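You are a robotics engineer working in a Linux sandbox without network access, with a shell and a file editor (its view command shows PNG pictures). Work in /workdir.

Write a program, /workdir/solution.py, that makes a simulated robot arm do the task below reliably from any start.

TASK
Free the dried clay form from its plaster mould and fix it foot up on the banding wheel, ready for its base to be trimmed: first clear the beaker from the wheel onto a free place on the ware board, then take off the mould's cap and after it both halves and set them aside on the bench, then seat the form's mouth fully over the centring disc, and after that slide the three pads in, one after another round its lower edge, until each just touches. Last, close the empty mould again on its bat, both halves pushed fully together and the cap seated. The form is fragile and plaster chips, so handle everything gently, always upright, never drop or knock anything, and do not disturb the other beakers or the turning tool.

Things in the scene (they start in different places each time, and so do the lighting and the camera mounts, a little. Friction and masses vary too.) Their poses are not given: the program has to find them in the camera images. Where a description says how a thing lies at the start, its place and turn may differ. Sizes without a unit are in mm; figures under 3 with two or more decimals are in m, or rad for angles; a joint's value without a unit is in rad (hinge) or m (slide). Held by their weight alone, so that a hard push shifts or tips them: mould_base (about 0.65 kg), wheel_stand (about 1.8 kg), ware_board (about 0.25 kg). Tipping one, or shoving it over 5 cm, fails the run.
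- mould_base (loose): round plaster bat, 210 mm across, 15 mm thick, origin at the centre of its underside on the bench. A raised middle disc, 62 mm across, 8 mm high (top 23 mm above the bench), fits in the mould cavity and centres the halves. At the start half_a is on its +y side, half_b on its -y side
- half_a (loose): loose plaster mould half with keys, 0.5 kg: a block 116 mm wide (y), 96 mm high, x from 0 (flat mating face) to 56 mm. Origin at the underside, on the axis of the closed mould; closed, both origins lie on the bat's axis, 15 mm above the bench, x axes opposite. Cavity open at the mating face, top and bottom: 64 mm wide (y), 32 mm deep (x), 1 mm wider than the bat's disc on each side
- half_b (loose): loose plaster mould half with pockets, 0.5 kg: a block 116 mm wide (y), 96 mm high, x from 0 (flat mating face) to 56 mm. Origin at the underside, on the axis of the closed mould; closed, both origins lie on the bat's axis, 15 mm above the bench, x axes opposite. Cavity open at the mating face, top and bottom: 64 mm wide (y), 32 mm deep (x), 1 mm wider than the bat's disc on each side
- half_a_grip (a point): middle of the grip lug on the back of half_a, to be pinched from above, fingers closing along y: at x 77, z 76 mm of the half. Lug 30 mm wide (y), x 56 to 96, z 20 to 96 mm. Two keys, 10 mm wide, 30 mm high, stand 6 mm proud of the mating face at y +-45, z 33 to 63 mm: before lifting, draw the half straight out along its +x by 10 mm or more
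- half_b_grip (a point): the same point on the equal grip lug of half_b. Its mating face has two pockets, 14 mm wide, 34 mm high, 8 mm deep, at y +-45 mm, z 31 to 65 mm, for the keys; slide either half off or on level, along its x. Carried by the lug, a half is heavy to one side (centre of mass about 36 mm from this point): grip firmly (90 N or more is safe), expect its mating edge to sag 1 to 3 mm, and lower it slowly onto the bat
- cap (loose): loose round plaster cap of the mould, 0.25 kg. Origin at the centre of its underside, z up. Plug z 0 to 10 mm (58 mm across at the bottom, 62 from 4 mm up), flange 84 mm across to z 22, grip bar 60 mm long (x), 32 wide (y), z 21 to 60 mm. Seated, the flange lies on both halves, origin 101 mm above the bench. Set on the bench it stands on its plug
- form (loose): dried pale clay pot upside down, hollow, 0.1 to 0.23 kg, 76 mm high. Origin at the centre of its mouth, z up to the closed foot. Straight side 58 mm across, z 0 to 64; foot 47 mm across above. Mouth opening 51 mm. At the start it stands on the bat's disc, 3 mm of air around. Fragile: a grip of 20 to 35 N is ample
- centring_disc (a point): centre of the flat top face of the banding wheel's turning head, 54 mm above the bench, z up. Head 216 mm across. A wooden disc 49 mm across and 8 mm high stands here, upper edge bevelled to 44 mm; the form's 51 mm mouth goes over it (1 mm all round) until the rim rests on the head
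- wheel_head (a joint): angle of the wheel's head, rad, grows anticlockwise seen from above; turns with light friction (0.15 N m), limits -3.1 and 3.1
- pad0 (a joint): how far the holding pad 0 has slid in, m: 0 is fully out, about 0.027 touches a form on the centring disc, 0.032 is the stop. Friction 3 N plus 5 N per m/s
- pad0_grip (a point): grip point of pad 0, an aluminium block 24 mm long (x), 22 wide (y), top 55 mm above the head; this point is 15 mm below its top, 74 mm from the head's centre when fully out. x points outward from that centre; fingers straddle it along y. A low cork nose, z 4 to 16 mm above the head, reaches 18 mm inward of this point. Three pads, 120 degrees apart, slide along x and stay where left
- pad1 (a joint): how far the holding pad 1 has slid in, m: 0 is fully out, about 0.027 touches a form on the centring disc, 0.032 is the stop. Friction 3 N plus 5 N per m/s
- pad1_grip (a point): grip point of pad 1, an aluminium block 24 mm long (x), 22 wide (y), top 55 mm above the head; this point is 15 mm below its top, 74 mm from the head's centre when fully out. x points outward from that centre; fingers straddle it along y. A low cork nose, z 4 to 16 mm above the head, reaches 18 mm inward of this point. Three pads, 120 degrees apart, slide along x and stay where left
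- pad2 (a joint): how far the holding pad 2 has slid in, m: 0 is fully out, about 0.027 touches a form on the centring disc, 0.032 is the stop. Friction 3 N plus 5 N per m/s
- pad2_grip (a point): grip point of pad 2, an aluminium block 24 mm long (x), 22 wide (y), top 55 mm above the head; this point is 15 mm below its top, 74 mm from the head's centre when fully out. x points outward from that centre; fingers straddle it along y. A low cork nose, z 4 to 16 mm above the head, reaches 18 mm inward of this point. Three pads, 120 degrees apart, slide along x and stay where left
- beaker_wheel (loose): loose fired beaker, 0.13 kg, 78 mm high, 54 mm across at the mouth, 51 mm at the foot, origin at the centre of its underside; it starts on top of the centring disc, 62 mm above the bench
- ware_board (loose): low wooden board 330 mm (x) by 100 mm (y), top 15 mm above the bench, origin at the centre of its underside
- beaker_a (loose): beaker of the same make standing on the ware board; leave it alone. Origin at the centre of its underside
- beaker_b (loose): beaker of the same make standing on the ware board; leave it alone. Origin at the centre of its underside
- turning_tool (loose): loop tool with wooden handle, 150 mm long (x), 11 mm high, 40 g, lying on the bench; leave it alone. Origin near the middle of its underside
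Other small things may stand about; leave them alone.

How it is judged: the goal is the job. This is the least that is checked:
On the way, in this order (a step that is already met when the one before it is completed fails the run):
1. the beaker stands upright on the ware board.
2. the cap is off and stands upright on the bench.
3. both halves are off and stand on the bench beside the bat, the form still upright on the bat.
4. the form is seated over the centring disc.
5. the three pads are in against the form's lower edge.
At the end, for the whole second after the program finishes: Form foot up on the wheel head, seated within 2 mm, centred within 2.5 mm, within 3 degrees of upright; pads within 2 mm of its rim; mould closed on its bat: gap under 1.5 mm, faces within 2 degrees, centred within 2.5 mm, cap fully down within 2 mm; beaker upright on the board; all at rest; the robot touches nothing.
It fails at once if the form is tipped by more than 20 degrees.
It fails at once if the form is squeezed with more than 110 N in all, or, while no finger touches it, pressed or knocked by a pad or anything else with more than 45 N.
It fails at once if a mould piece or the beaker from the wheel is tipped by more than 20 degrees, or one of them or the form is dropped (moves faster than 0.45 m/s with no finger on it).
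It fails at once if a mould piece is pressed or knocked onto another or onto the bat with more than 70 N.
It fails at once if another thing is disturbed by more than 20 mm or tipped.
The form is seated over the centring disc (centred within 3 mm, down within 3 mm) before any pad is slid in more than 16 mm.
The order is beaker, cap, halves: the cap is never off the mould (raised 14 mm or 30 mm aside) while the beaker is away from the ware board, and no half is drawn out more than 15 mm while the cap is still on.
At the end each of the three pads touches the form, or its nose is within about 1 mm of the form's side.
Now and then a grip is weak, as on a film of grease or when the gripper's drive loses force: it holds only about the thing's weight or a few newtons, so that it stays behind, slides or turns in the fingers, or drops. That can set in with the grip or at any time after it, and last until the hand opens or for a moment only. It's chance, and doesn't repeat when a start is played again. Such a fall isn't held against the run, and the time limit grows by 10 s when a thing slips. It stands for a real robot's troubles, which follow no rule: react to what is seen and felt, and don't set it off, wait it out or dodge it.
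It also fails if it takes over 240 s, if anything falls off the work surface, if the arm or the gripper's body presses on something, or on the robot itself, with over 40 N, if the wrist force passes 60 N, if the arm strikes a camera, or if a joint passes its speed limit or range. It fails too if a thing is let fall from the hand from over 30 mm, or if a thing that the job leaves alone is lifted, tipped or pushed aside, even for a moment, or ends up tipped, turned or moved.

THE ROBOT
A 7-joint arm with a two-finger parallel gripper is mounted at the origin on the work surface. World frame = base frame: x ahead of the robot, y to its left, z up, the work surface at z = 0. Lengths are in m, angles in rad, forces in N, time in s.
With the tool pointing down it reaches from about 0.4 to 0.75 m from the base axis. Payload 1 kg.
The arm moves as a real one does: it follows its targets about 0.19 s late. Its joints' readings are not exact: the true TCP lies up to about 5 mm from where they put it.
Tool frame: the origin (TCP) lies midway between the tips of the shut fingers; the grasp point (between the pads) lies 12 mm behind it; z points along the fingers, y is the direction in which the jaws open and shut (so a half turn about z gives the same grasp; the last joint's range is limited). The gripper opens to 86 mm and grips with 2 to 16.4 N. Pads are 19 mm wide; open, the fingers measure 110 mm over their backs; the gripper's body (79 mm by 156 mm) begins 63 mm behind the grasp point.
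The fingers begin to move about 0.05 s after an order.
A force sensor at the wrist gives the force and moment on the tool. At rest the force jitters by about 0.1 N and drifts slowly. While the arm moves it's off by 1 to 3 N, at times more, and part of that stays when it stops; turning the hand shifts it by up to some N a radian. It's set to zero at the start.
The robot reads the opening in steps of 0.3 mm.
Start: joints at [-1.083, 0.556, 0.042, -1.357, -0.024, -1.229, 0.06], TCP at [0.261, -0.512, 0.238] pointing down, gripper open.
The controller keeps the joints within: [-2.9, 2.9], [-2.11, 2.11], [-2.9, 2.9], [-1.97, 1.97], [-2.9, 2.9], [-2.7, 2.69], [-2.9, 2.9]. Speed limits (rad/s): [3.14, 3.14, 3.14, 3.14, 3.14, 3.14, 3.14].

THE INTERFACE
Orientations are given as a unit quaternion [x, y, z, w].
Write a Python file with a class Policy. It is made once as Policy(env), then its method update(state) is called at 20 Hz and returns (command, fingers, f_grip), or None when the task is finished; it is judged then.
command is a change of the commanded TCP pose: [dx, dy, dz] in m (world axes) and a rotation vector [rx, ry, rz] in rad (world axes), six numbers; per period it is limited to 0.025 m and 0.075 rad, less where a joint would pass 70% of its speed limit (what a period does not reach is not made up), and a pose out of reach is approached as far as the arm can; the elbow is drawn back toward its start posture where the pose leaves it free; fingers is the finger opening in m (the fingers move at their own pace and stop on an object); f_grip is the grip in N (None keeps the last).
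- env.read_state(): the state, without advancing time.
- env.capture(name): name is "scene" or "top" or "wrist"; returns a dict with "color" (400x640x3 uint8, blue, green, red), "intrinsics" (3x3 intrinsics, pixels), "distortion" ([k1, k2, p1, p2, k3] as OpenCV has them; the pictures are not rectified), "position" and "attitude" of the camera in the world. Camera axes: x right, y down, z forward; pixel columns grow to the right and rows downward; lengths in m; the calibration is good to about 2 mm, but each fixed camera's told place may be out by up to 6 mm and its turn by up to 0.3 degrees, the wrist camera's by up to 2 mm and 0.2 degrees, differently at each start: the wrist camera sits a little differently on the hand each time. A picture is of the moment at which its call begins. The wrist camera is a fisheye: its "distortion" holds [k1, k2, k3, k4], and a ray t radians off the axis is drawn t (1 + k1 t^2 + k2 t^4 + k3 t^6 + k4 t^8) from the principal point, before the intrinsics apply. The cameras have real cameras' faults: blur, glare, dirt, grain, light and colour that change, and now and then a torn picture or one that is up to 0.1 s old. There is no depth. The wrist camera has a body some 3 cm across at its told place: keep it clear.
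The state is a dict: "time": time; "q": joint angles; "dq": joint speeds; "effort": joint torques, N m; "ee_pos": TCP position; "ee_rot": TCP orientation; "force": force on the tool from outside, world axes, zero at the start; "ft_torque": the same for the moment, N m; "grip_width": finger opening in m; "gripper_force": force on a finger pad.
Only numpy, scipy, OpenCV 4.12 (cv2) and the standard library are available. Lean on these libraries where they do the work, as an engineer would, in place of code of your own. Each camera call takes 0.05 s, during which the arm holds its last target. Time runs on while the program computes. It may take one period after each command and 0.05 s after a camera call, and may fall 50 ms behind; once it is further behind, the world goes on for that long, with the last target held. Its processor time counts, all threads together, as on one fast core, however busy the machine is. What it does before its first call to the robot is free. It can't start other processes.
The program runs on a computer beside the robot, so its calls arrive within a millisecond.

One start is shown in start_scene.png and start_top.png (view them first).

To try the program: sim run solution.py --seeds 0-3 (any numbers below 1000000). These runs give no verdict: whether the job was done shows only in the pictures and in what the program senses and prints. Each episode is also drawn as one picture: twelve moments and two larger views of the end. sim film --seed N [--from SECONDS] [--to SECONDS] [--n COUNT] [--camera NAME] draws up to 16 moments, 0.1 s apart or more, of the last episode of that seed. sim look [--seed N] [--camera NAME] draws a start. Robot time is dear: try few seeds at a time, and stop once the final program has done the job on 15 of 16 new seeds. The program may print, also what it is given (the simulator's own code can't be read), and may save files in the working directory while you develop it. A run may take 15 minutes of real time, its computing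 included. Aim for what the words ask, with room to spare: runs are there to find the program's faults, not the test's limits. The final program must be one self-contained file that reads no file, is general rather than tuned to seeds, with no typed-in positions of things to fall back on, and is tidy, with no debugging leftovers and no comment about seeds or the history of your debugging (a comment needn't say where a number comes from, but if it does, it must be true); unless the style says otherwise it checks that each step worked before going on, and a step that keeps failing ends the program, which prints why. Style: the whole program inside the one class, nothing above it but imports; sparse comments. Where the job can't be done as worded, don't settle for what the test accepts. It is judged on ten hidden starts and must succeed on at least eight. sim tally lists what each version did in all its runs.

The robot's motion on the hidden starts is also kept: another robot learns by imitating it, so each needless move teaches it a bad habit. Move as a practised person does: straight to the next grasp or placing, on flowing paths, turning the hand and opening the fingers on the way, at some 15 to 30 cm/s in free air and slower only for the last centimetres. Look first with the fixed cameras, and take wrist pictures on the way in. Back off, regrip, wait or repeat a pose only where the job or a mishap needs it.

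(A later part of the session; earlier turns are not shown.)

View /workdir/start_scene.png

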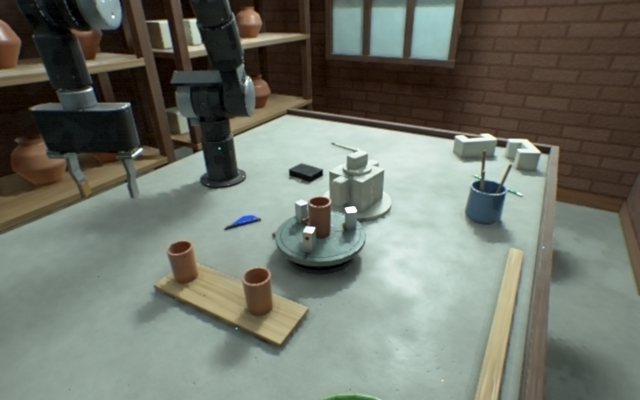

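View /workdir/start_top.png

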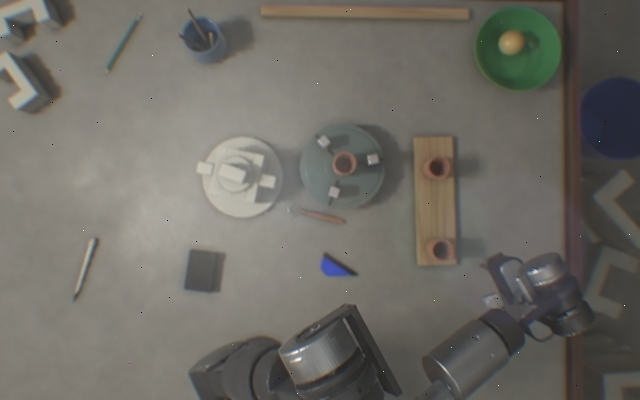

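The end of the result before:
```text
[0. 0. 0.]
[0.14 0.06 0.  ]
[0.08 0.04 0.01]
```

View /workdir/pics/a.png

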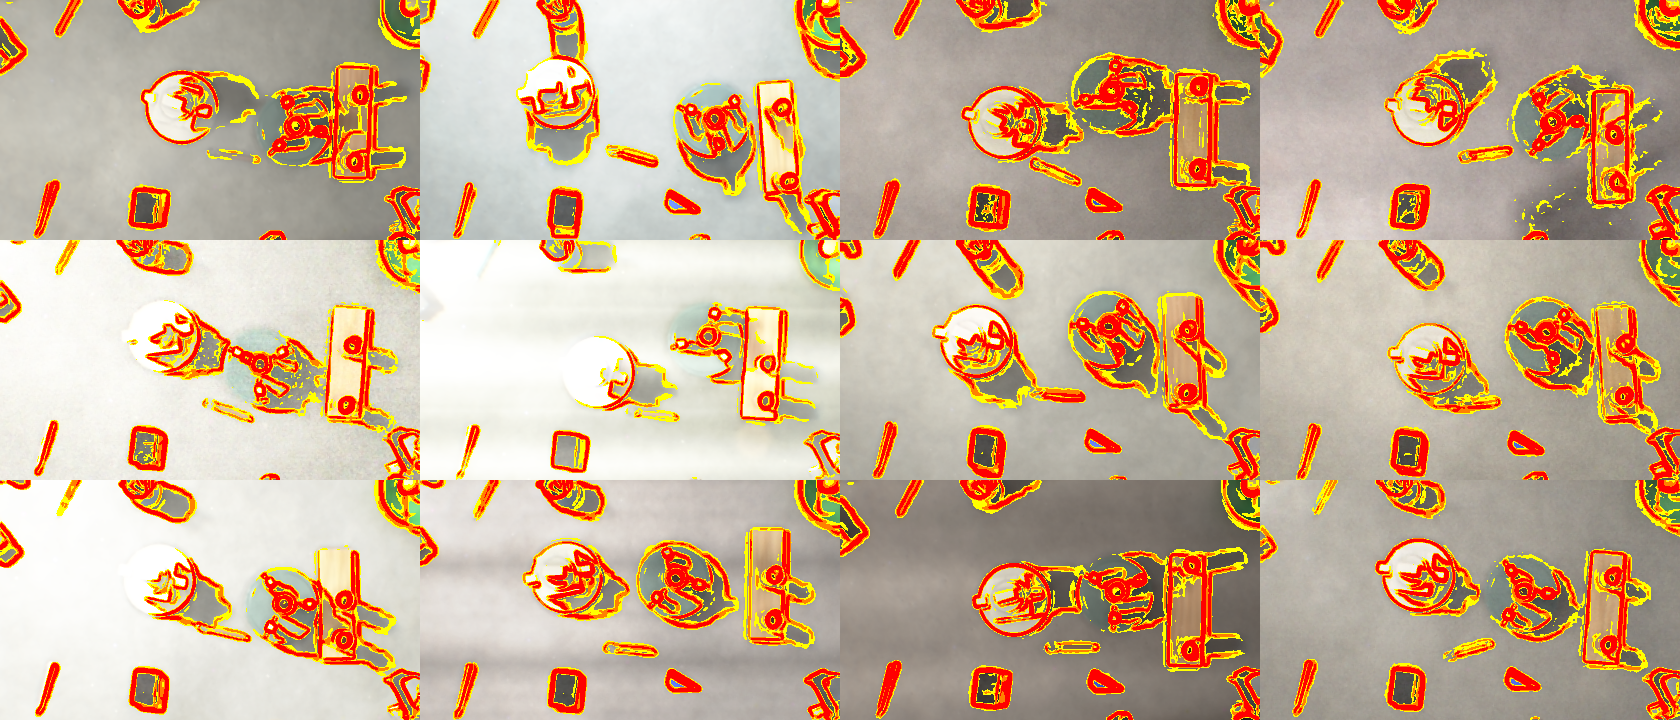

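```bash
cd /workdir; cat > solution.py <<'E'
from collections import deque
from types import SimpleNamespace as Record

import cv2
import numpy as np
from scipy import ndimage
from scipy.spatial.transform import Rotation


class Policy:
    """Frees a clay form from its mould, fixes it on the banding wheel and closes the mould.

    A hand pose is (x, y, z, tilt x, tilt y, yaw); a change of pose is a shift and a rotation vector.
    """

    class Mishap(Exception):
        """A step went wrong and may be tried again."""

    class Failure(Exception):
        """The job cannot go on."""

    # Shapes in mm: boxes (x0, x1, y0, y1, z0, z1) and upright cones (r0, r1, z0, z1).
    SHAPES = {
        "bat": [(105, 105, 0, 15), (31, 31, 15, 23)],
        "half": [(0, 32, -58, -32, 0, 96), (0, 32, 32, 58, 0, 96), (32, 56, -58, 58, 0, 96),
                 (56, 96, -15, 15, 20, 96)],
        "cap": [(29, 31, 0, 10), (42, 42, 10, 22), (-30, 30, -16, 16, 22, 60)],
        "form": [(29, 29, 0, 64), (23.5, 23.5, 64, 76)],
        "head": [(108, 108, -12, 0), (24.5, 22, 0, 8)],
        "pad": [(-12, 12, -11, 11, 0, 55), (-18, -12, -9, 9, 4, 16)],
        "beaker": [(25.5, 27, 0, 78)],
        "board": [(-165, 165, -50, 50, 0, 15)],
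    }
    # Grasps in m: x and z of the TCP in the thing's frame, and the thing's width there.
    GRASPS = {"beaker": (0, 0.053, 0.054), "cap": (0, 0.030, 0.032), "half": (0.069, 0.062, 0.030),
              "form": (0, 0.036, 0.058), "pad": (0, 0.030, 0.022)}
    # Outline of a finger in mm: tool x, outward from the pad's face, tool z.
    FINGER = [[(9.5, 0, 0), (-9.5, 0, 0), (-9.5, 0, -24)],
              [(10.4, 7.3, -1), (10.8, 6.7, -29), (11.7, 11.4, -50), (11.6, 10, -67)]]
    FIRST_TARGET = (0.261, -0.512, 0.238)
    AREA, CELL = (0.15, 0.87, -0.66, 0.6), 0.003
    PERIOD, GRIP, SPAN = 0.05, 16.4, 0.086
    PADS = ("pad0", "pad1", "pad2")
    UP = np.array([0, 0, 1.0])

    def __init__(self, env):
        cv2.setNumThreads(1)
        self.env = env
        self.models = {name: self.make_model(name) for name in self.SHAPES}
        x0, x1, y0, y1 = self.AREA
        size = round((x1 - x0) / self.CELL), round((y1 - y0) / self.CELL)
        self.cells = np.dstack(np.indices(size)) * self.CELL + (x0, y0)
        self.things = {}
        self.mount = np.zeros(3)
        self.history = deque(maxlen=40)
        self.opening, self.grip = self.SPAN, self.GRIP
        self.held = None
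        self.steps = self.job()

    def update(self, state):
        if not self.history:
            self.target = np.r_[self.FIRST_TARGET, 0, 0, self.pose_of(self.hand_of(state))[5]]
            self.sent = self.target.copy()
        self.state = state
        self.history.append(state)
        try:
            next(self.steps)
        except StopIteration:
            return None
        except self.Failure as failure:
            print("Stopped:", failure)
            return None
        rest = self.target - self.sent
        share = 1 / max(1, np.linalg.norm(rest[:3]) / 0.02, np.linalg.norm(rest[3:]) / 0.073)
        before, self.sent = self.sent, self.sent + share * rest
        turn = Rotation.from_matrix(self.attitude(self.sent) @ self.attitude(before).T)
        return np.r_[share * rest[:3], turn.as_rotvec()], self.opening, self.grip

    # ---------------------------------------------------------------- geometry

    @staticmethod
    def spin(vector):
        return cv2.Rodrigues(np.array(vector, float))[0]

    def turn(self, yaw):
        return self.spin((0, 0, yaw))

    @staticmethod
    def heading(rot):
        return np.arctan2(rot[1, 0], rot[0, 0])

    @staticmethod
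    def wrap(angle, period=2 * np.pi):
        return (angle + period / 2) % period - period / 2

    def attitude(self, pose):
        return self.spin((pose[3], pose[4], 0)) @ self.turn(pose[5]) * (1, -1, -1)

    def pose_of(self, hand, near=0.0):
        tilt = np.cross(hand.rot[:, 2], self.UP)
        yaw = self.heading(self.spin(-tilt) @ hand.rot)
        return np.r_[hand.pos, tilt[:2], near + self.wrap(yaw - near)]

    @staticmethod
    def hand_of(state):
        return Record(pos=np.array(state["ee_pos"]), width=state["grip_width"],
                      rot=Rotation.from_quat(state["ee_rot"]).as_matrix())

    @staticmethod
    def sample_line(a, b, step):
        a, b = np.asarray(a, float), np.asarray(b, float)
        length = np.linalg.norm(b - a)
        n = max(int(length / step), 2)
        points = a + np.outer((np.arange(n) + 1) / (n + 1), b - a)
        return np.hstack([points, np.tile((b - a) / length, (n, 1))])

    @staticmethod
    def to_world(frame, rows):
        return np.hstack([rows[:, :3] @ frame.rot.T + frame.pos, rows[:, 3:] @ frame.rot.T])

    def make_model(self, shape):
        """A shape's solids in m, and its edges as rows of point and tangent."""
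        solids = self.SHAPES[shape]
        boxes = np.array([s for s in solids if len(s) == 6], float).reshape(-1, 3, 2) / 1000
        cones = np.array([s for s in solids if len(s) == 4], float).reshape(-1, 4) / 1000
        edges = []
        for box in boxes:
            for axis in range(3):
                u, v = np.delete(np.eye(3), axis, 0)
                for i, j in np.ndindex(2, 2):
                    a = u * (u @ box[:, i]) + v * (v @ box[:, j])
                    line = self.sample_line(*(a + np.outer(box[axis], np.eye(3)[axis])), 0.004)
                    around = line[:, None, :3] + 1e-4 * np.array([u + v, u - v, v - u, -u - v])
                    around = around[:, :, None]
                    filled = ((around > boxes[..., 0]) & (around < boxes[..., 1])).all(3).any(2)
                    edges.append(line[filled.sum(1) % 2 == 1])
        for r0, r1, z0, z1 in cones:
            for r, z in ((r0, z0), (r1, z1)):
                a = np.linspace(0, 2 * np.pi, int(2 * np.pi * r / 0.004), endpoint=False)
                c, s = np.cos(a), np.sin(a)
                edges.append(np.column_stack([r * c, r * s, z + 0 * a, -s, c, 0 * a]))
        return Record(shape=shape, boxes=boxes, cones=cones, edges=np.vstack(edges))

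    def add(self, name, shape, pos, yaw=0.0, base=None, doubt=(0.006, 0.006, 0.004, 0.03)):
        """Enter a thing in the world model; on a base, its doubt is relative to that base."""
        self.things[name] = Record(model=self.models[shape], pos=np.array(pos, float), base=base,
                                   rot=self.turn(yaw), cov=self.level_cov(*doubt), seen=None)

    @staticmethod
    def level_cov(x, y, z, yaw):
        return np.diag(np.square([x, y, z, 0, 0, yaw]) + 1e-12)

    def family(self, name):
        return [name] + [n for n, t in self.things.items() if t.base == name]

    def split(self, names):
        return [self.things[n] for n in names], [t for n, t in self.things.items() if n not in names]

    def moved(self, group, change):
        """The things of a group after a shift and a turn about the first of them."""
        pivot, rot = group[0].pos, self.spin(change[3:])
        return [Record(model=t.model, pos=pivot + rot @ (t.pos - pivot) + change[:3], rot=rot @ t.rot)
                for t in group]

    def shift(self, group, change):
        for t, new in zip(group, self.moved(group, change)):
            t.pos, t.rot = new.pos, new.rot

    @staticmethod
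    def blocked(boxes, cones, eye, points, shrink=0.0007):
        """Which points the solids hide from the eye."""
        ray = points - eye + 1e-9
        hidden = np.zeros(len(points), bool)
        for box in boxes:
            t0, t1 = (box[:, 0] + shrink - eye) / ray, (box[:, 1] - shrink - eye) / ray
            hidden |= np.minimum(t0, t1).max(1).clip(0) < np.maximum(t0, t1).min(1).clip(None, 1)
        for r0, r1, z0, z1 in cones:
            a, b = (ray[:, :2] ** 2).sum(1), ray[:, :2] @ eye[:2]
            root = np.sqrt((b * b - a * (eye[:2] @ eye[:2] - (min(r0, r1) - shrink) ** 2)).clip(0))
            t0, t1 = (z0 + shrink - eye[2]) / ray[:, 2], (z1 - shrink - eye[2]) / ray[:, 2]
            enter = np.maximum((-b - root) / a, np.minimum(t0, t1)).clip(0)
            hidden |= enter < np.minimum((root - b) / a, np.maximum(t0, t1)).clip(None, 1)
        return hidden

    # ---------------------------------------------------------------- pictures

    def picture(self, camera, count=1):
        state = self.env.read_state()
        shots = [self.env.capture(camera) for _ in range(count)]
        if count > 1:
            shots[0]["color"] = np.median([s["color"] for s in shots], 0).astype(np.uint8)
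        return self.make_view(shots[0], state)

    def make_view(self, shot, state):
        view = Record(pos=np.array(shot["position"]), K=np.asarray(shot["intrinsics"], float),
                      rot=Rotation.from_quat(shot["attitude"]).as_matrix(), hand=None,
                      lens=np.asarray(shot["distortion"], float), color=shot["color"])
        if len(view.lens) == 4:
            view.hand = self.hand_of(state)
            view.pos = view.pos + view.hand.rot @ self.mount
        smooth = cv2.GaussianBlur(view.color.astype(np.float32), (5, 5), 0.7)
        view.gx = cv2.Sobel(smooth, -1, 1, 0, scale=1 / 8)
        view.gy = cv2.Sobel(smooth, -1, 0, 1, scale=1 / 8)
        grain = np.linalg.norm(view.gy[60:280:4, 160:480:4], axis=2)
        view.noise = max(float(np.median(grain)), 0.5)
        return view

    @staticmethod
    def project(view, points):
        local = np.ascontiguousarray((points - view.pos) @ view.rot).reshape(-1, 1, 3)
        model = cv2.fisheye if view.hand else cv2
        pixels = model.projectPoints(local, np.zeros(3), np.zeros(3), view.K, view.lens)[0]
        return pixels.reshape(*points.shape[:-1], 2)

    def outline(self, view, group, others=()):
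        """The group's edge samples that the camera can see."""
        rows = []
        for t in group:
            eye = (view.pos - t.pos) @ t.rot
            edges = [t.model.edges]
            for r0, r1, z0, z1 in t.model.cones:
                if z1 - z0 > 0.03 and np.hypot(*eye[:2]) > 1.3 * r1:
                    for side in (-1, 1):
                        a = np.arctan2(eye[1], eye[0]) + side * np.arccos(r1 / np.hypot(*eye[:2]))
                        c, s = np.cos(a), np.sin(a)
                        edges.append(self.sample_line((r0 * c, r0 * s, z0), (r1 * c, r1 * s, z1), 0.004))
            rows.append(self.to_world(t, np.vstack(edges)))
        rows = np.vstack(rows)
        ray = rows[:, :3] - view.pos
        ray /= np.linalg.norm(ray, axis=1, keepdims=True)
        rows = rows[(ray @ view.rot[:, 2] > 0.45) & (np.abs((ray * rows[:, 3:]).sum(1)) < 0.93)]
        for t in (*group, *others):
            if np.linalg.norm((t.pos - group[0].pos)[:2]) < 0.3:
                rows = rows[~self.blocked(t.model.boxes, t.model.cones, (view.pos - t.pos) @ t.rot,
                                          (rows[:, :3] - t.pos) @ t.rot)]
        if view.hand:
            hand, w = view.hand, view.hand.width / 2
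            eye, local = (view.pos - hand.pos) @ hand.rot, (rows[:, :3] - hand.pos) @ hand.rot
            finger = np.array([[[-0.011, 0.011], [w, w + 0.008], [-0.03, 0.001]],
                               [[-0.012, 0.012], [w + 0.002, w + 0.012], [-0.07, -0.025]],
                               [[-0.02, 0.016], [w, w + 0.06], [-0.09, -0.066]]])
            mirror = finger.copy()
            mirror[:, 1] = -finger[:, 1, ::-1]
            behind_body = eye[0] - local[:, 0] > 0.82 * (local[:, 2] - eye[2])
            rows = rows[~(behind_body | self.blocked([*finger, *mirror], [], eye, local, -0.0015))]
        if len(rows):
            uv = self.project(view, rows[:, :3])
            rows = rows[((uv > 6) & (uv < np.array(view.color.shape[1::-1]) - 7)).all(1)]
        return rows

    def linearise(self, view, rows):
        """Pixels and normals of edge samples, and their motion in the picture per metre."""
        eps = 1e-4
        uv = self.project(view, rows[:, :3] + eps * np.vstack([np.zeros(3), np.eye(3)])[:, None])
        jac = (uv[1:] - uv[0]).transpose(1, 2, 0) / eps
        along = np.einsum("nij,nj->ni", jac, rows[:, 3:])
        return uv[0], along[:, ::-1] * (1, -1) / np.linalg.norm(along, axis=1, keepdims=True), jac

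    @staticmethod
    def contrast(view, uv, normal):
        """Colour gradient across and along an edge at pixels uv (sample, trial, 2)."""
        uv = uv.astype(np.float32)
        gx, gy = (cv2.remap(g, uv, None, cv2.INTER_LINEAR) for g in (view.gx, view.gy))
        nx, ny = normal.astype(np.float32).T[..., None, None]
        return (np.sqrt(np.einsum("ijk,ijk->ij", g, g)) for g in (gx * nx + gy * ny, gy * nx - gx * ny))

    def scores(self, view, group, others, shifts):
        """How well the outline lies on edges of the picture after each level shift."""
        rows = self.outline(view, group, others)
        if len(rows) < 12:
            return np.zeros(len(shifts))
        uv, normal, jac = self.linearise(view, rows)
        uv = uv[:, None] + shifts @ jac[..., :2].transpose(0, 2, 1)
        across, along = self.contrast(view, uv, normal)
        return ((across - along) / (across + along + 4 * view.noise)).mean(0)

    def scan(self, views, group, others, yaws, span, step, slack=1):
        """Best (change, score) on a grid of shifts and turns; views may differ by the slack."""
        axis = np.arange(-round(span / step), round(span / step) + 1) * step
        shifts = np.dstack(np.meshgrid(axis, axis)).reshape(-1, 2)
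        best = np.zeros(6), -1
        for yaw in yaws:
            trial = self.moved(group, np.r_[np.zeros(5), yaw])
            maps = [self.scores(v, trial, others, shifts).reshape(len(axis), -1) for v in views]
            total = np.mean([0.8 * ndimage.maximum_filter(m, slack) + 0.2 * m for m in maps], 0).ravel()
            if total.max() > best[1]:
                best = np.r_[shifts[total.argmax()], 0, 0, 0, yaw], total.max()
        return best

    def align(self, view, rows, pivot, cov, reach):
        """Robust fit of edge samples: the change of pose, its information, the share matched."""
        if len(rows) < 12:
            return np.zeros(6), np.zeros((6, 6)), 0.0
        uv, normal, jac = self.linearise(view, rows)
        jac = np.einsum("ni,nij->nj", normal, jac)
        jac = np.hstack([jac, np.cross(rows[:, :3] - pivot, jac)])
        steps = np.arange(-reach - 1, reach + 1.5)
        across, along = self.contrast(view, uv[:, None] + steps[:, None] * normal[:, None], normal)
        left, mid, right = across[:, :-2], across[:, 1:-1], across[:, 2:]
        peak = (mid > left) & (mid >= right) & (mid > 1.5 * along[:, 1:-1])
        offset = steps[1:-1] + 0.5 * (right - left) / np.maximum(2 * mid - left - right, 1e-6) * peak
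        merit = peak * mid ** 2 / (mid ** 2 + (4 * view.noise) ** 2)
        merit *= np.sqrt(mid / (mid.max(1, keepdims=True) + 1e-6))
        change, prior = np.zeros(6), np.linalg.inv(cov)
        for sigma in np.r_[np.geomspace(reach / 2, 0.6, 8), 0.6, 0.6]:
            weight = merit * np.exp(-0.5 * ((offset - (jac @ change)[:, None]) / sigma) ** 2)
            weight /= weight.sum(1, keepdims=True) + 0.15
            info = (jac.T * weight.sum(1)) @ jac
            change = np.linalg.solve(info + prior, jac.T @ (weight * offset).sum(1))
        return change, info, weight.sum(1).mean()

    def fit(self, view, group, others, cov, span=0.0):
        """Fit a group in one view, after a coarse search over the span if there is one."""
        change = self.scan([view], group, others, [0], span, span / 6)[0] if span else np.zeros(6)
        for reach in (4.0, 2.0):
            trial = self.moved(group, change)
            rows = self.outline(view, trial, others)
            step, info, share = self.align(view, rows, trial[0].pos, cov, reach)
            change = change + step
        return Record(change=change, info=info, share=share, count=len(rows))

    def calibrate_mount(self, view):
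        """The wrist camera's offset from its told place, from where the fingers appear."""
        hand = view.hand
        rows = np.vstack([
            self.sample_line(*((np.array(p) / 1000 + (0, hand.width / 2, 0)) * (1, side, 1)
                               for p in ends), 0.001)
            for side in (-1, 1) for line in self.FINGER for ends in zip(line, line[1:])])
        cov = self.level_cov(0.002, 0.002, 0.002, 0)
        self.mount -= self.align(view, self.to_world(hand, rows), hand.pos, cov, 5.0)[0][:3] @ hand.rot

    def refine(self, view, name, error):
        """Kalman update of a thing, and of all that stands on it, from one view."""
        group, others = self.split(self.family(name))
        thing = group[0]
        doubt = np.sqrt(thing.cov[0, 0] + thing.cov[1, 1] + error[0, 0] + error[1, 1])
        span = min(2.5 * doubt, 0.02) if doubt > 0.003 else 0
        fit = self.fit(view, group, others, thing.cov + error, span)
        if fit.share < 0.3 or fit.count < 30:
            return False
        noise = np.linalg.inv(fit.info / 4 + 1e-2 * np.eye(6)) + error
        gain = thing.cov @ np.linalg.inv(thing.cov + noise)
        self.shift(group, gain @ fit.change)
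        thing.cov = (np.eye(6) - gain) @ thing.cov + 1e-12 * np.eye(6)
        return True

    def track(self, view, name):
        """Update a thing from a wrist view: first with its base, then on it."""
        root = self.things[name].base or name
        thing, pose = self.things[root], self.pose_of(view.hand, self.sent[5])
        if thing.seen is not None:
            # The arm's own error changes as it moves.
            turned = abs(pose[5] - thing.seen[5])
            drift = min(0.008 * np.linalg.norm((pose - thing.seen)[:3]) + 0.001 * turned, 0.003) + 1e-4
            thing.cov = thing.cov + self.level_cov(drift, drift, drift, drift)
        thing.seen = pose
        # A picture may be stale, which moves it along the hand's path.
        late = 0.05 * self.velocity()
        late[:3] += np.cross(late[3:], thing.pos - view.hand.pos)
        far = 0.002 * np.linalg.norm(thing.pos - view.pos)
        found = self.refine(view, root, self.level_cov(far, far, 2 * far, 0.003) + np.outer(late, late))
        if found and root != name and np.linalg.norm(late[:3]) < 0.005:
            self.refine(view, name, self.level_cov(2 * far, 2 * far, 0, 0.02) + 0.1 * np.outer(late, late))
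        return found

    # ---------------------------------------------------------------- survey

    def plan_view(self, view, z):
        """The picture redrawn on the level plane at height z: rows along x, columns along y."""
        plane = np.array([[0, self.CELL, self.AREA[0]], [self.CELL, 0, self.AREA[2]], [0, 0, z]])
        plane[:, 2] -= view.pos
        maps = cv2.initUndistortRectifyMap(view.K, view.lens, np.linalg.inv(view.rot.T @ plane),
                                           np.eye(3), self.cells.shape[1::-1], cv2.CV_32FC1)
        image = cv2.remap(cv2.medianBlur(view.color, 3), *maps, cv2.INTER_LINEAR,
                          borderMode=cv2.BORDER_REPLICATE)
        return cv2.GaussianBlur(image.astype(np.float32), (0, 0), 1.0)

    def edge_field(self, view, z):
        """Edge direction on a level plane, as cosine and sine of the doubled angle."""
        image = self.plan_view(view, z)
        gx, gy = cv2.Sobel(image, -1, 0, 1, scale=1 / 8), cv2.Sobel(image, -1, 1, 0, scale=1 / 8)
        xx, yy, xy = (np.einsum("ijk,ijk->ij", a, b) for a, b in ((gx, gx), (gy, gy), (gx, gy)))
        return np.dstack([xx - yy, 2 * xy]) / (xx + yy + (2.5 * view.noise) ** 2)[..., None]

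    def match(self, fields, shape, z, yaw=0.0):
        """Score, at every place of the plan, of a shape's outer outline at its own height z."""
        rows = self.models[shape].edges
        rows = rows[np.isclose(rows[:, 2], z)]
        rows = rows[np.hypot(*rows[:, :2].T) >= min(0.049, 0.9 * np.hypot(*rows[:, :2].T).max())]
        rows = self.to_world(Record(pos=0, rot=self.turn(yaw)), rows)
        cells = np.round(rows[:, :2] / self.CELL).astype(int)
        n = np.abs(cells).max()
        kernel = np.zeros((2 * n + 1, 2 * n + 1, 2), np.float32)
        angle = 2 * np.arctan2(rows[:, 4], rows[:, 3])
        np.add.at(kernel, tuple((cells + n).T), -np.column_stack([np.cos(angle), np.sin(angle)]))
        maps = [sum(cv2.filter2D(field[..., k], -1, kernel[..., k], borderType=cv2.BORDER_CONSTANT)
                    for k in (0, 1)) / len(rows) for field in fields]
        return np.mean([0.8 * cv2.dilate(m, np.ones((5, 5))) + 0.2 * m for m in maps], 0)

    def away(self, place, distance):
        return np.linalg.norm(self.cells - place, axis=2) > distance

    def peak(self, score, allowed):
        index = np.unravel_index(np.where(allowed, score, -1).argmax(), score.shape)
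        return self.cells[index], score[index]

    def survey(self, views):
        """Find everything in the top and scene views; returns what was not found well."""
        fields = {z: [self.edge_field(v, z / 1000) for v in views] for z in (15, 54, 93, 140)}
        free = self.away(0, 0.3)
        wheel, _ = self.peak(self.match(fields[54], "head", 0)
                             + self.match(fields[140], "beaker", 0.078), free)
        bat, _ = self.peak(self.match(fields[15], "bat", 0.015), free & self.away(wheel, 0.2))
        free &= self.away(wheel, 0.14) & self.away(bat, 0.14)
        mouths = self.match(fields[93], "beaker", 0.078)
        first, _ = self.peak(mouths, free)
        second, _ = self.peak(mouths, free & self.away(first, 0.05) & ~self.away(first, 0.3))
        near = ~self.away(first, 0.16) & ~self.away(second, 0.16)
        trials = [(*self.peak(self.match(fields[15], "board", 0.015, yaw), near), yaw)
                  for yaw in np.arctan2(*(second - first)[::-1]) + np.linspace(-0.24, 0.24, 9)]
        board, _, board_yaw = max(trials, key=lambda trial: trial[1])

        self.add("head", "head", (*wheel, 0.054))
        self.add("beaker", "beaker", (*wheel, 0.062), 0, "head", (0.002, 0.002, 0, 0))
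        for k, name in enumerate(self.PADS):
            yaw = k * 2 * np.pi / 3
            pos = self.things["head"].pos + 0.074 * self.turn(yaw)[:, 0]
            self.add(name, "pad", pos, yaw, "head", (0.001, 0.001, 0, 0))
        self.add("bat", "bat", (*bat, 0))
        self.add("half_a", "half", (*bat, 0.015), np.pi / 2, "bat", (0.0003, 0.0003, 0, 0.003))
        self.add("half_b", "half", (*bat, 0.015), -np.pi / 2, "bat", (0.0003, 0.0003, 0, 0.003))
        self.add("board", "board", (*board, 0), board_yaw)
        self.add("beaker_a", "beaker", (*first, 0.015))
        self.add("beaker_b", "beaker", (*second, 0.015))
        missing = []
        for name, yaws in (("head", np.arange(-10, 10) * np.pi / 30), ("bat", np.arange(-8, 9) * 0.08),
                           ("board", [0]), ("beaker_a", [0]), ("beaker_b", [0])):
            if self.locate(views, name, yaws, 0.012) < 0.15:
                missing.append(name)
        self.things["beaker_a"].base = self.things["beaker_b"].base = "board"
        self.add("cap", "cap", self.things["bat"].pos + 0.101 * self.UP, 0, "bat", (0.0002, 0.0002, 0, 0.08))
        group, others = self.split(["cap"])
        yaw = self.scan(views, group, others, np.arange(24) * np.pi / 24, 0.009, 0.003, 3)[0][5]
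        group[0].rot = self.turn(yaw)
        self.clutter = self.find_clutter(views[0])
        return missing

    def locate(self, views, name, yaws, span):
        group, others = self.split(self.family(name))
        change, score = self.scan(views, group, others, yaws, span, 0.003, 3)
        self.shift(group, change)
        fits = [self.fit(v, group, others, self.level_cov(0.01, 0.01, 0, 0.1), 0.009) for v in views]
        # The steeper a view, the less its camera's errors move what it sees.
        weights = [f.share * (v.pos[2] / np.linalg.norm(v.pos - group[0].pos)) ** 2 + 1e-6
                   for v, f in zip(views, fits)]
        self.shift(group, np.average([f.change for f in fits], 0, weights))
        return score

    def find_clutter(self, view):
        """Places of the bench that show edges of brightness or colour."""
        image = self.plan_view(view, 0.005)
        grey = image.mean(2, keepdims=True)
        image = grey + 2.5 * cv2.GaussianBlur(image - grey, (0, 0), 1.2)
        slope = np.hypot(cv2.Sobel(image, -1, 1, 0, scale=1 / 8), cv2.Sobel(image, -1, 0, 1, scale=1 / 8))
        slope = np.sqrt((slope ** 2).mean(2)) / cv2.blur(grey, (25, 25))
        labels, _ = ndimage.label(slope > max(0.018, 3.5 * np.median(slope)))
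        return (labels > 0) & (np.bincount(labels.ravel())[labels] >= 20)

    # ---------------------------------------------------------------- free space

    def cell_of(self, points):
        index = np.round((points[..., :2] - self.cells[0, 0]) / self.CELL).astype(int)
        return tuple(np.moveaxis(index.clip(0, np.array(self.cells.shape[:2]) - 1), -1, 0))

    def heights(self, margin, skip=None):
        """Height of what stands at each place of the plan, widened by the margin."""
        plan = np.zeros(self.cells.shape[:2], np.float32)
        a = np.linspace(0, 2 * np.pi, 24)
        solids = []
        for name, t in self.things.items():
            if name != skip:
                rims = [[(x, y, b[2, 1]) for x in b[0] for y in b[1]] for b in t.model.boxes]
                rims += [np.column_stack([max(c[:2]) * np.cos(a), max(c[:2]) * np.sin(a), c[3] + 0 * a])
                         for c in t.model.cones]
                solids += [np.array(rim) @ t.rot.T + t.pos for rim in rims]
        for rim in sorted(solids, key=lambda rim: rim[:, 2].max()):
            corners = np.column_stack(self.cell_of(rim)[::-1]).astype(np.int32)
            cv2.fillConvexPoly(plan, cv2.convexHull(corners), float(rim[:, 2].max()))
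        return self.widen(plan, margin)

    def widen(self, plan, margin):
        size = 2 * round(margin / self.CELL) + 1
        return cv2.dilate(plan, cv2.getStructuringElement(cv2.MORPH_ELLIPSE, (size, size)))

    def hand_points(self, opening):
        """Points on the fingers and the underside of the gripper, in the tool frame."""
        w = opening / 2
        points = [(x, s * y, z) for s in (-1, 1) for x in (-0.01, 0.01)
                  for y, z in ((w, 0), (w + 0.008, 0), (w + 0.012, -0.035), (w + 0.045, -0.06))]
        points += [(x, y, -0.072) for x in np.linspace(-0.04, 0.04, 5) for y in np.linspace(-0.08, 0.08, 9)]
        return np.array(points + [(0.08, -0.014, -0.125)])

    def bench_place(self, name, wish, reserved=()):
        """A free place on the bench near the wish, with room for the hand."""
        thing = self.things[name]
        rot = self.turn(self.heading(thing.rot))
        body = thing.model.edges[::5, :3] @ rot.T
        x, z, width = self.GRASPS[thing.model.shape]
        grasp = rot @ (x, 0, z)
        hand = self.hand_points(width + 0.03)[:-1] @ (rot * (1, -1, -1)).T + grasp
        plan = self.heights(0.018, name)
        taken = self.widen(self.clutter.astype(np.uint8), 0.024) > 0
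        for place, radius in reserved:
            taken |= ~self.away(place[:2], radius)
        taken = (taken & (self.heights(0.04) == 0)) | (taken & ~self.explained)
        places = self.cells[::3, ::3].reshape(-1, 2)
        reach = np.linalg.norm(places + grasp[:2], axis=1)
        places = places[(reach > 0.44) & (reach < 0.71) & (places[:, 0] > 0.27) & (np.abs(places[:, 1]) < 0.5)]
        places = places[np.linalg.norm(places - wish[:2], axis=1).argsort()]
        for batch in np.array_split(places, len(places) // 200):
            under = self.cell_of(batch[:, None] + body[:, :2])
            around = self.cell_of(batch[:, None] + hand[:, :2])
            good = ~(taken[under] | (plan[under] > 0)).any(1) & (plan[around] < hand[:, 2] - 0.012).all(1)
            if good.any():
                return np.r_[batch[good.argmax()], 0]
        raise self.Failure(f"no free place on the bench for {name}")

    def board_place(self):
        """The place on the ware board that best keeps clear of its ends and of the other beakers."""
        board = self.things["board"]
        along = np.linspace(-0.12, 0.12, 49)
        places = np.column_stack([along, 0 * along, 0.015 + 0 * along])
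        world = places @ board.rot.T + board.pos
        gap = np.min([np.linalg.norm(world - self.things[n].pos, axis=1) for n in ("beaker_a", "beaker_b")], 0)
        merit = np.minimum(gap, 0.105) - 0.5 * (np.linalg.norm(world, axis=1) - 0.7).clip(0) \
            - 0.02 * np.linalg.norm(world - self.things["head"].pos, axis=1)
        if gap[merit.argmax()] < 0.07:
            raise self.Failure("no free place on the ware board")
        return places[merit.argmax()]

    # ---------------------------------------------------------------- motion

    def now(self):
        return self.state["time"]

    def force(self, count=1):
        return np.mean([s["force"] for s in list(self.history)[-count:]], 0)

    def velocity(self):
        old, new = self.history[-2], self.history[-1]
        change = self.pose_of(self.hand_of(new)) - self.pose_of(self.hand_of(old))
        change[5] = self.wrap(change[5])
        return change / max(new["time"] - old["time"], self.PERIOD)

    def tick(self):
        """Let one period pass, keeping the held thing's pose and watching the grip."""
        yield
        if self.held:
            hand = self.hand_of(self.state)
            self.carry_along(hand)
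            if hand.width < self.held.width - 0.004:
                raise self.Mishap(f"{self.held.name} slipped out of the fingers")

    def carry_along(self, hand):
        thing = self.things[self.held.name]
        thing.pos, thing.rot = hand.pos + hand.rot @ self.held.pos, hand.rot @ self.held.rot

    def pause(self, seconds):
        for _ in range(round(seconds / self.PERIOD)):
            yield from self.tick()

    @staticmethod
    def ease(u):
        u = np.clip(u, 0, 1)
        return u * u * (3 - 2 * u)

    @staticmethod
    def unease(s):
        return 0.5 - np.sin(np.arcsin(1 - 2 * np.clip(s, 0, 1)) / 3)

    @staticmethod
    def duration(distance, speed, accel):
        return max(1.5 * abs(distance) / speed, np.sqrt(6 * abs(distance) / accel), 0.1)

    def plan_path(self, start, end, speed, accel, opening):
        """Top height, and start and length in time of the rise, the crossing and the descent."""
        points = np.vstack([self.hand_points(w) for w in (self.state["grip_width"], opening)])
        if self.held:
            edges = self.things[self.held.name].model.edges[::3, :3]
            points = np.vstack([points, edges @ self.held.rot.T + self.held.pos])
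        plan = np.maximum(self.heights(0.009, self.held and self.held.name), self.clutter_height)
        share = np.linspace(0, 1, 41)
        poses = start + np.outer(self.ease(share), end - start)
        offsets = np.array([points @ self.attitude(pose).T for pose in poses])
        needed = (plan[self.cell_of(offsets + poses[:, None, :3])] - offsets[..., 2]).max(1) + 0.01
        way = np.linalg.norm((end - start)[:2]) + 0.05 * abs((end - start)[5])
        left, arrived = self.ease(share) * way > 0.0015, (1 - self.ease(share)) * way < 0.0015
        between = left & ~arrived
        top = max(start[2], end[2], *(needed[between] + 0.008))
        rise, fall = self.duration(top - start[2], speed, accel), self.duration(top - end[2], 0.7 * speed, 0.6 * accel)
        cross = max(self.duration(np.linalg.norm((end - start)[:2]), speed, accel),
                    self.duration((end - start)[5], 1.35, 5))
        clear = rise * self.unease((needed - start[2]) / max(top - start[2], 1e-6))
        cross_at = max([0, *(clear - cross * share)[between & (needed > start[2])]])
        sunk = fall * self.unease((top - needed) / max(top - end[2], 1e-6))
        fall_at = max(0.7 * rise, cross_at + cross - 0.75 * fall,
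                      *(cross_at + cross * share - sunk)[between & (needed > end[2])])
        return top, np.array([0, cross_at, fall_at]), np.array([rise, cross, fall])

    def travel(self, goal, opening=None, watch=None, speed=0.3, accel=1.1, lead=None):
        """Move in one arc, over whatever is in the way, to a goal that pictures may still correct."""
        start, end = self.target.copy(), goal()
        lead = np.zeros(6) if lead is None else np.r_[lead, 0, 0, 0]
        start += lead
        top, begins, lengths = self.plan_path(start, end, speed, accel, opening or self.state["grip_width"])
        lead_time = self.duration(np.linalg.norm(lead), 0.08, 0.4)
        begins += 0.7 * lead_time * lead.any()
        total, t0, next_look, aim = (begins + lengths).max(), self.now(), 0, end.copy()
        t = 0
        while t < total:
            t = self.now() - t0 + self.PERIOD
            rise, cross, fall = self.ease((t - begins) / lengths)
            if watch and t >= next_look and t < total - 0.1 and watch(cross):
                next_look = t + 0.24
            aim += 0.4 * (goal() - aim)
            self.target = start + cross * (aim - start) + lead * (self.ease(t / lead_time) - 1)
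            self.target[2] = start[2] + rise * (top - start[2]) + fall * (aim[2] - top)
            if opening and cross > 0.05:
                self.opening = opening
            yield from self.tick()
        self.target = goal()

    def settle(self, tolerance=0.0008, limit=0.6):
        """Wait until the hand has caught up with its target."""
        t0 = self.now()
        while np.linalg.norm(self.state["ee_pos"] - self.target[:3]) > tolerance and self.now() - t0 < limit:
            yield from self.tick()

    def creep(self, direction, distance, speed, limit, rest=None):
        """Move along a line until something resists with the limit force; tells whether it did."""
        rest = self.force(3) if rest is None else rest
        end = self.target[:3] @ direction + distance
        waited = 0
        while waited < 0.3:
            step = np.clip(end - self.target[:3] @ direction, 0, speed * self.PERIOD)
            self.target[:3] += step * direction
            waited += self.PERIOD * (step < 1e-6)
            yield from self.tick()
            if (rest - self.force()) @ direction > limit:
                self.target[:3] += direction * ((self.state["ee_pos"] - self.target[:3]) @ direction)
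                return True
        return False

    # ---------------------------------------------------------------- handling

    def nearest_yaw(self, yaw, place, period=np.pi):
        """Of the hand turns that give the same grasp, the nearest that the wrist can take easily."""
        options = self.target[5] + self.wrap(yaw - self.target[5], period) + period * np.arange(-2, 3)
        twist = np.abs(options - np.arctan2(place[1], place[0]))
        return options[(np.abs(options - self.target[5]) + 10 * (twist - 2.45).clip(0)).argmin()]

    def grasp_pose(self, name, yaw):
        thing = self.things[name]
        x, z, _ = self.GRASPS[thing.model.shape]
        if len(thing.model.boxes):
            yaw += self.wrap(self.heading(thing.rot) - yaw, np.pi)
        return np.r_[thing.pos + thing.rot @ (x, 0, z), 0, 0, yaw]

    def watcher(self, name):
        def watch(progress):
            thing = self.things[name]
            if progress > 0.5 and np.linalg.norm((self.state["ee_pos"] - thing.pos)[:2]) < 0.16:
                view = self.picture("wrist")
                if self.held:
                    self.carry_along(view.hand)
                self.track(view, name)
                return True
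            return False
        return watch

    def pick(self, name, yaw=None):
        thing = self.things[name]
        width = self.GRASPS[thing.model.shape][2]
        if yaw is None:
            yaw = self.nearest_yaw(self.heading(thing.rot), thing.pos)
        yield from self.travel(lambda: self.grasp_pose(name, yaw), min(width + 0.024, self.SPAN), self.watcher(name))
        self.opening = width + 0.008
        yield from self.settle()
        self.opening, self.grip = 0, self.GRIP
        for _ in range(20):
            yield from self.tick()
            old = self.history[-2]["grip_width"]
            if self.state["gripper_force"] > 0.6 * self.GRIP and old - self.state["grip_width"] < 0.0005:
                break
        hand = self.hand_of(self.state)
        if abs(hand.width - width) > 0.004:
            raise self.Mishap(f"the fingers did not close on {name}")
        pos, rot = (thing.pos - hand.pos) @ hand.rot, hand.rot.T @ thing.rot
        self.held = Record(name=name, pos=pos * (1, 0, 1), rot=rot, width=hand.width, base=thing.base)
        thing.base = None

    def placing_pose(self, pos, yaw):
        """The hand pose that has the held thing upright at a place."""
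        rot = self.turn(yaw) @ self.held.rot.T
        return self.pose_of(Record(pos=pos - rot @ self.held.pos, rot=rot), self.target[5])

    def release(self, base=None):
        thing = self.things[self.held.name]
        self.opening = min(self.held.width + 0.022, self.SPAN)
        thing.base, thing.rot = base, self.turn(self.heading(thing.rot))
        thing.cov, thing.seen = self.level_cov(0.001, 0.001, 0 if base else 0.001, 0.01), self.target.copy()
        self.held = None
        yield from self.pause(0.2)

    def lower(self, limit):
        if not (yield from self.creep(-self.UP, 0.016, 0.02, limit)):
            raise self.Mishap(f"{self.held.name} met no support")

    def set_aside(self, name, wish, lead=None, reserved=()):
        thing = self.things[name]
        place, yaw = self.bench_place(name, wish, reserved), self.heading(thing.rot)
        place[2] = self.things["bat"].pos[2] + 0.006
        yield from self.travel(lambda: self.placing_pose(place, yaw), speed=0.25, accel=0.8, lead=lead)
        yield from self.lower(2.5)
        yield from self.release()

    # ---------------------------------------------------------------- the job

    def job(self):
        self.calibrate_mount(self.picture("wrist", 3))
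        for _ in range(3):
            missing = self.survey([self.picture("top", 3), self.picture("scene", 3)])
            yield from self.tick()
            if not missing:
                break
        else:
            raise self.Failure("could not find " + ", ".join(missing))
        self.explained = self.heights(0.04) > 0
        self.clutter_height = self.widen(np.float32(0.03) * (self.clutter & ~self.explained), 0.012)
        T = self.things
        yield from self.tick()

        yield from self.pick("beaker", self.target[5])
        spot, yaw = self.board_place(), self.heading(T["beaker"].rot)
        board = T["board"]
        yield from self.travel(lambda: self.placing_pose(board.pos + board.rot @ spot + 0.006 * self.UP, yaw),
                               watch=self.watcher("board"))
        yield from self.lower(2)
        yield from self.release("board")

        bat = T["bat"]
        out = T["half_a"].rot[:, 0].copy()
        yield from self.pick("cap")
        self.add("form", "form", bat.pos + 0.023 * self.UP, 0, "bat", (0.001, 0.001, 0, 0))
        yield from self.set_aside("cap", bat.pos + 0.3 * out)
        yield from self.pick("half_a")
        yield from self.set_aside("half_a", bat.pos + 0.14 * out, 0.03 * out)
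        yield from self.pick("half_b")
        yield from self.set_aside("half_b", bat.pos - 0.14 * out, -0.03 * out)
        yield from self.pick("form", self.target[5])
        head, yaw = T["head"], self.heading(T["form"].rot)
        yield from self.travel(lambda: self.placing_pose(head.pos + 0.013 * self.UP, yaw), watch=self.watcher("head"))
        yield from self.settle()
        yield from self.creep(-self.UP, 0.02, 0.015, 4)
        yield from self.release("head")
        for name in self.PADS:
            yield from self.pick(name)
            inward = -T[name].rot[:, 0]
            yield from self.creep(inward, 0.018, 0.04, 12)
            yield from self.creep(inward, 0.013, 0.01, 3)
            yield from self.release("head")
        end = self.target + (0, 0, 0.08, 0, 0, 0)
        yield from self.travel(lambda: end)
E
cat > dev/hook.py <<'E'


import pickle as _pk, time as _time, traceback as _tb
_Base = Policy
class Policy(_Base):
    def __init__(s, env):
        super().__init__(env); s._log=[]; s._pics=[]; s._ev=[]; s._id=None
    def _snap(s): return {n:(t.model.shape,t.pos.copy(),t.rot.copy(),t.base) for n,t in s.things.items()}
    def _note(s,*a): s._ev.append((s.state['time'],)+a)
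    def make_view(s, shot, state):
        if s._id is None and len(shot['distortion'])==5: s._id=int(abs(shot['position'][0])*1e7)
        s._pics.append(dict(shot=dict(shot),st=state,things=s._snap(),mount=s.mount.copy(),held=s.held and s.held.name))
        return super().make_view(shot,state)
    def fit(s,view,group,others,cov,span=0.0):
        f=super().fit(view,group,others,cov,span)
        n=[k for k,t in s.things.items() if t is group[0]]
        s._note('fit',len(s._pics)-1,n and n[0],((group[0].pos+f.change[:3])*1e3).round(1).tolist(),round(float(np.degrees(s.heading(group[0].rot)+f.change[5])),1),(f.change*[1e3,1e3,1e3,57.3,57.3,57.3]).round(1).tolist(),round(float(f.share),2),f.count)
        return f
    def update(s, st):
        t=_time.process_time()
        try: r=super().update(st)
        except Exception: print(_tb.format_exc()); r=None
        g=s.steps; names=[]
        while g is not None and hasattr(g,'gi_code'):
            names.append(g.gi_code.co_name); g=g.gi_yieldfrom
        s._log.append(dict(st,sent=s.sent.copy(),open=s.opening,where='/'.join(n for n in names[1:] if n!='tick'),cpu=_time.process_time()-t,held=s.held and s.held.name))
        if r is not None and EXTRA and s.held and len(s._log)%EXTRA==0: s.picture('wrist')
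        if r is None:
            for n in ('wrist','top','scene'): s.picture(n)
            _pk.dump((s._log,s._pics,s._ev),open('/workdir/data/run_%d.pkl'%s._id,'wb')); print('ID',s._id)
        return r
E
cat > dev/run.sh <<'E'
#!/bin/bash
# usage: run.sh seeds [extra picture interval]
cd /workdir; cat solution.py dev/hook.py > dev/dbg.py; echo "EXTRA=${2:-0}" >> dev/dbg.py
[ -n "$3" ] && cat $3 >> dev/dbg.py
sim run dev/dbg.py --seeds $1 | tee dev/o.txt
python3 - <<'P'
import re,os
for b in re.split(r'(?m)^(?=seed \d+:)',open('/workdir/dev/o.txt').read()):
    m=re.match(r'seed (\d+):.*?ID (\d+)',b,re.S)
    if m: os.rename(f'/workdir/data/run_{m[2]}.pkl',f'/workdir/data/r{m[1]}.pkl')
P
E
chmod +x dev/run.sh
cat > dev/show.py <<'E'
import sys; sys.path.insert(0,'/workdir')
from u import *
import solution
np.set_printoptions(suppress=True,linewidth=220,precision=1,floatmode='fixed')
def run(s): return pickle.load(open(f'/workdir/data/r{s}.pkl','rb'))
def pol(pic):
    p=solution.Policy(None); p.mount=pic['mount'].copy()
    for n,(sh,pos,rot,base) in pic['things'].items(): p.add(n,sh,pos,0,base); p.things[n].rot=rot.copy()
    return p,p.make_view(pic['shot'],pic['st'])
def draw(p,v,k=3,names=None):
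    im=cv2.resize(v.color,None,fx=k,fy=k,interpolation=cv2.INTER_CUBIC)
    for n in names or p.things:
        g,o=p.split([n]); r=p.outline(v,g,o)
        if len(r):
            for q in (p.project(v,r[:,:3])+.5)*k-.5: cv2.circle(im,(int(round(q[0])),int(round(q[1]))),1,(0,0,255),-1)
    return im
def sheet(ims,n,f='a'):
    ims=ims+[ims[0]*0]*(-len(ims)%n)
    cv2.imwrite(f'/workdir/pics/{f}.png',np.vstack([np.hstack(ims[i:i+n]) for i in range(0,len(ims),n)]))
if __name__=='__main__':
    s,mode=sys.argv[1:3]; log,pics,ev=run(s); a=[float(x) for x in sys.argv[3:]]
    if mode=='phase':
        w=None
        for l in log:
            if l['where']!=w: w=l['where']; print('%.2f'%l['time'],w,l['held'],l['ee_pos']*1e3,'%.0f'%np.degrees(l['sent'][5]),l['force'],'%.1f'%(l['grip_width']*1e3))
        print('cpu',sorted([round(l['cpu'],3) for l in log])[-12:])
    if mode=='log':
        for l in [l for l in log if a[0]<=l['time']<=a[1]][::int(a[2]) if len(a)>2 else 1]:
            print('%.2f'%l['time'],l['where'].split('/')[-1],l['ee_pos']*1e3,(l['sent'][:3]-l['ee_pos'])*1e3,'F',l['force'],'T',l['ft_torque']*100,'w%.1f'%(l['grip_width']*1e3),'g%.1f'%l['gripper_force'])
    if mode=='ev':
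        for e in ev:
            if not a or a[0]<=e[0]<=a[1]: print('%.2f'%e[0],*e[1:])
    if mode=='pics':
        ims=[]
        for t in a:
            i=int(np.argmin([abs(c['st']['time']-t) for c in pics])); p,v=pol(pics[i]); im=draw(p,v)[270:960,570:1410]
            cv2.putText(im,'%d %.2f'%(i,pics[i]['st']['time']),(10,30),0,1,(255,0,0),2); ims.append(im)
        sheet(ims,3)
E
cd dev; cat > t4.py <<'E'
from show import *
import time
ims=[]
for s in range(20):
    d=load(s);p=solution.Policy(None)
    vs=[p.make_view(dict(d[n][0],color=np.median([c['color'] for c in d[n]],0).astype(np.uint8)),d['state']) for n in('top','scene')]
    t=time.process_time();m=p.survey(vs);t=time.process_time()-t
    T=p.things; p.explained=p.heights(.04)>0; bat=T['bat']; out=T['half_a'].rot[:,0].copy()
    print(s,m,'%.2f'%t,p.board_place()*1e3,[np.degrees(p.heading(T[n].rot)).round() for n in('cap','half_a')])
    for n,w in (('cap',.3),('half_a',.14),('half_b',-.14)):
        T[n].pos=p.bench_place(n,bat.pos+w*out)
    o=p.plan_view(vs[0],0).astype(np.uint8); o[p.clutter]=(0,0,255); h=p.heights(0); o[h>0]=o[h>0]//2+np.uint8([120,0,0])
    ims.append(o[::-1,::-1])
sheet(ims,4)
E
OPENBLAS_NUM_THREADS=1 python3 t4.py
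```

View /workdir/pics/a.png

```text
0 [] 0.89 [-25.0  -0.0  15.0] [np.float64(75.0), np.float64(76.0)]
1 [] 1.21 [-25.0  -0.0  15.0] [np.float64(90.0), np.float64(103.0)]
2 [] 0.89 [-5.0 -0.0 15.0] [np.float64(60.0), np.float64(78.0)]
3 [] 0.98 [ 0.0  0.0 15.0] [np.float64(82.0), np.float64(92.0)]
4 [] 0.89 [15.0  0.0 15.0] [np.float64(82.0), np.float64(78.0)]
5 [] 0.93 [-30.0  -0.0  15.0] [np.float64(60.0), np.float64(84.0)]
6 [] 1.21 [-120.0   -0.0   15.0] [np.float64(82.0), np.float64(87.0)]
7 [] 1.25 [-120.0   -0.0   15.0] [np.float64(105.0), np.float64(82.0)]
8 [] 1.19 [-20.0  -0.0  15.0] [np.float64(105.0), np.float64(98.0)]
9 [] 1.03 [-45.0  -0.0  15.0] [np.float64(105.0), np.float64(98.0)]
10 [] 0.94 [-5.0 -0.0 15.0] [np.float64(98.0), np.float64(80.0)]
11 [] 0.99 [105.0   0.0  15.0] [np.float64(82.0), np.float64(76.0)]
12 [] 0.88 [-40.0  -0.0  15.0] [np.float64(68.0), np.float64(80.0)]
13 [] 0.85 [-15.0  -0.0  15.0] [np.float64(82.0), np.float64(83.0)]
Traceback (most recent call last):
  File "/workdir/dev/t4.py", line 9, in <module>
    print(s,m,'%.2f'%t,p.board_place()*1e3,[np.degrees(p.heading(T[n].rot)).round() for n in('cap','half_a')])
                       ~~~~~~~~~~~~~^^
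  File "/workdir/solution.py", line 538, in board_place
    raise self.Failure("no free place on the ware board")
solution.Policy.Failure: no free place on the ware board
```

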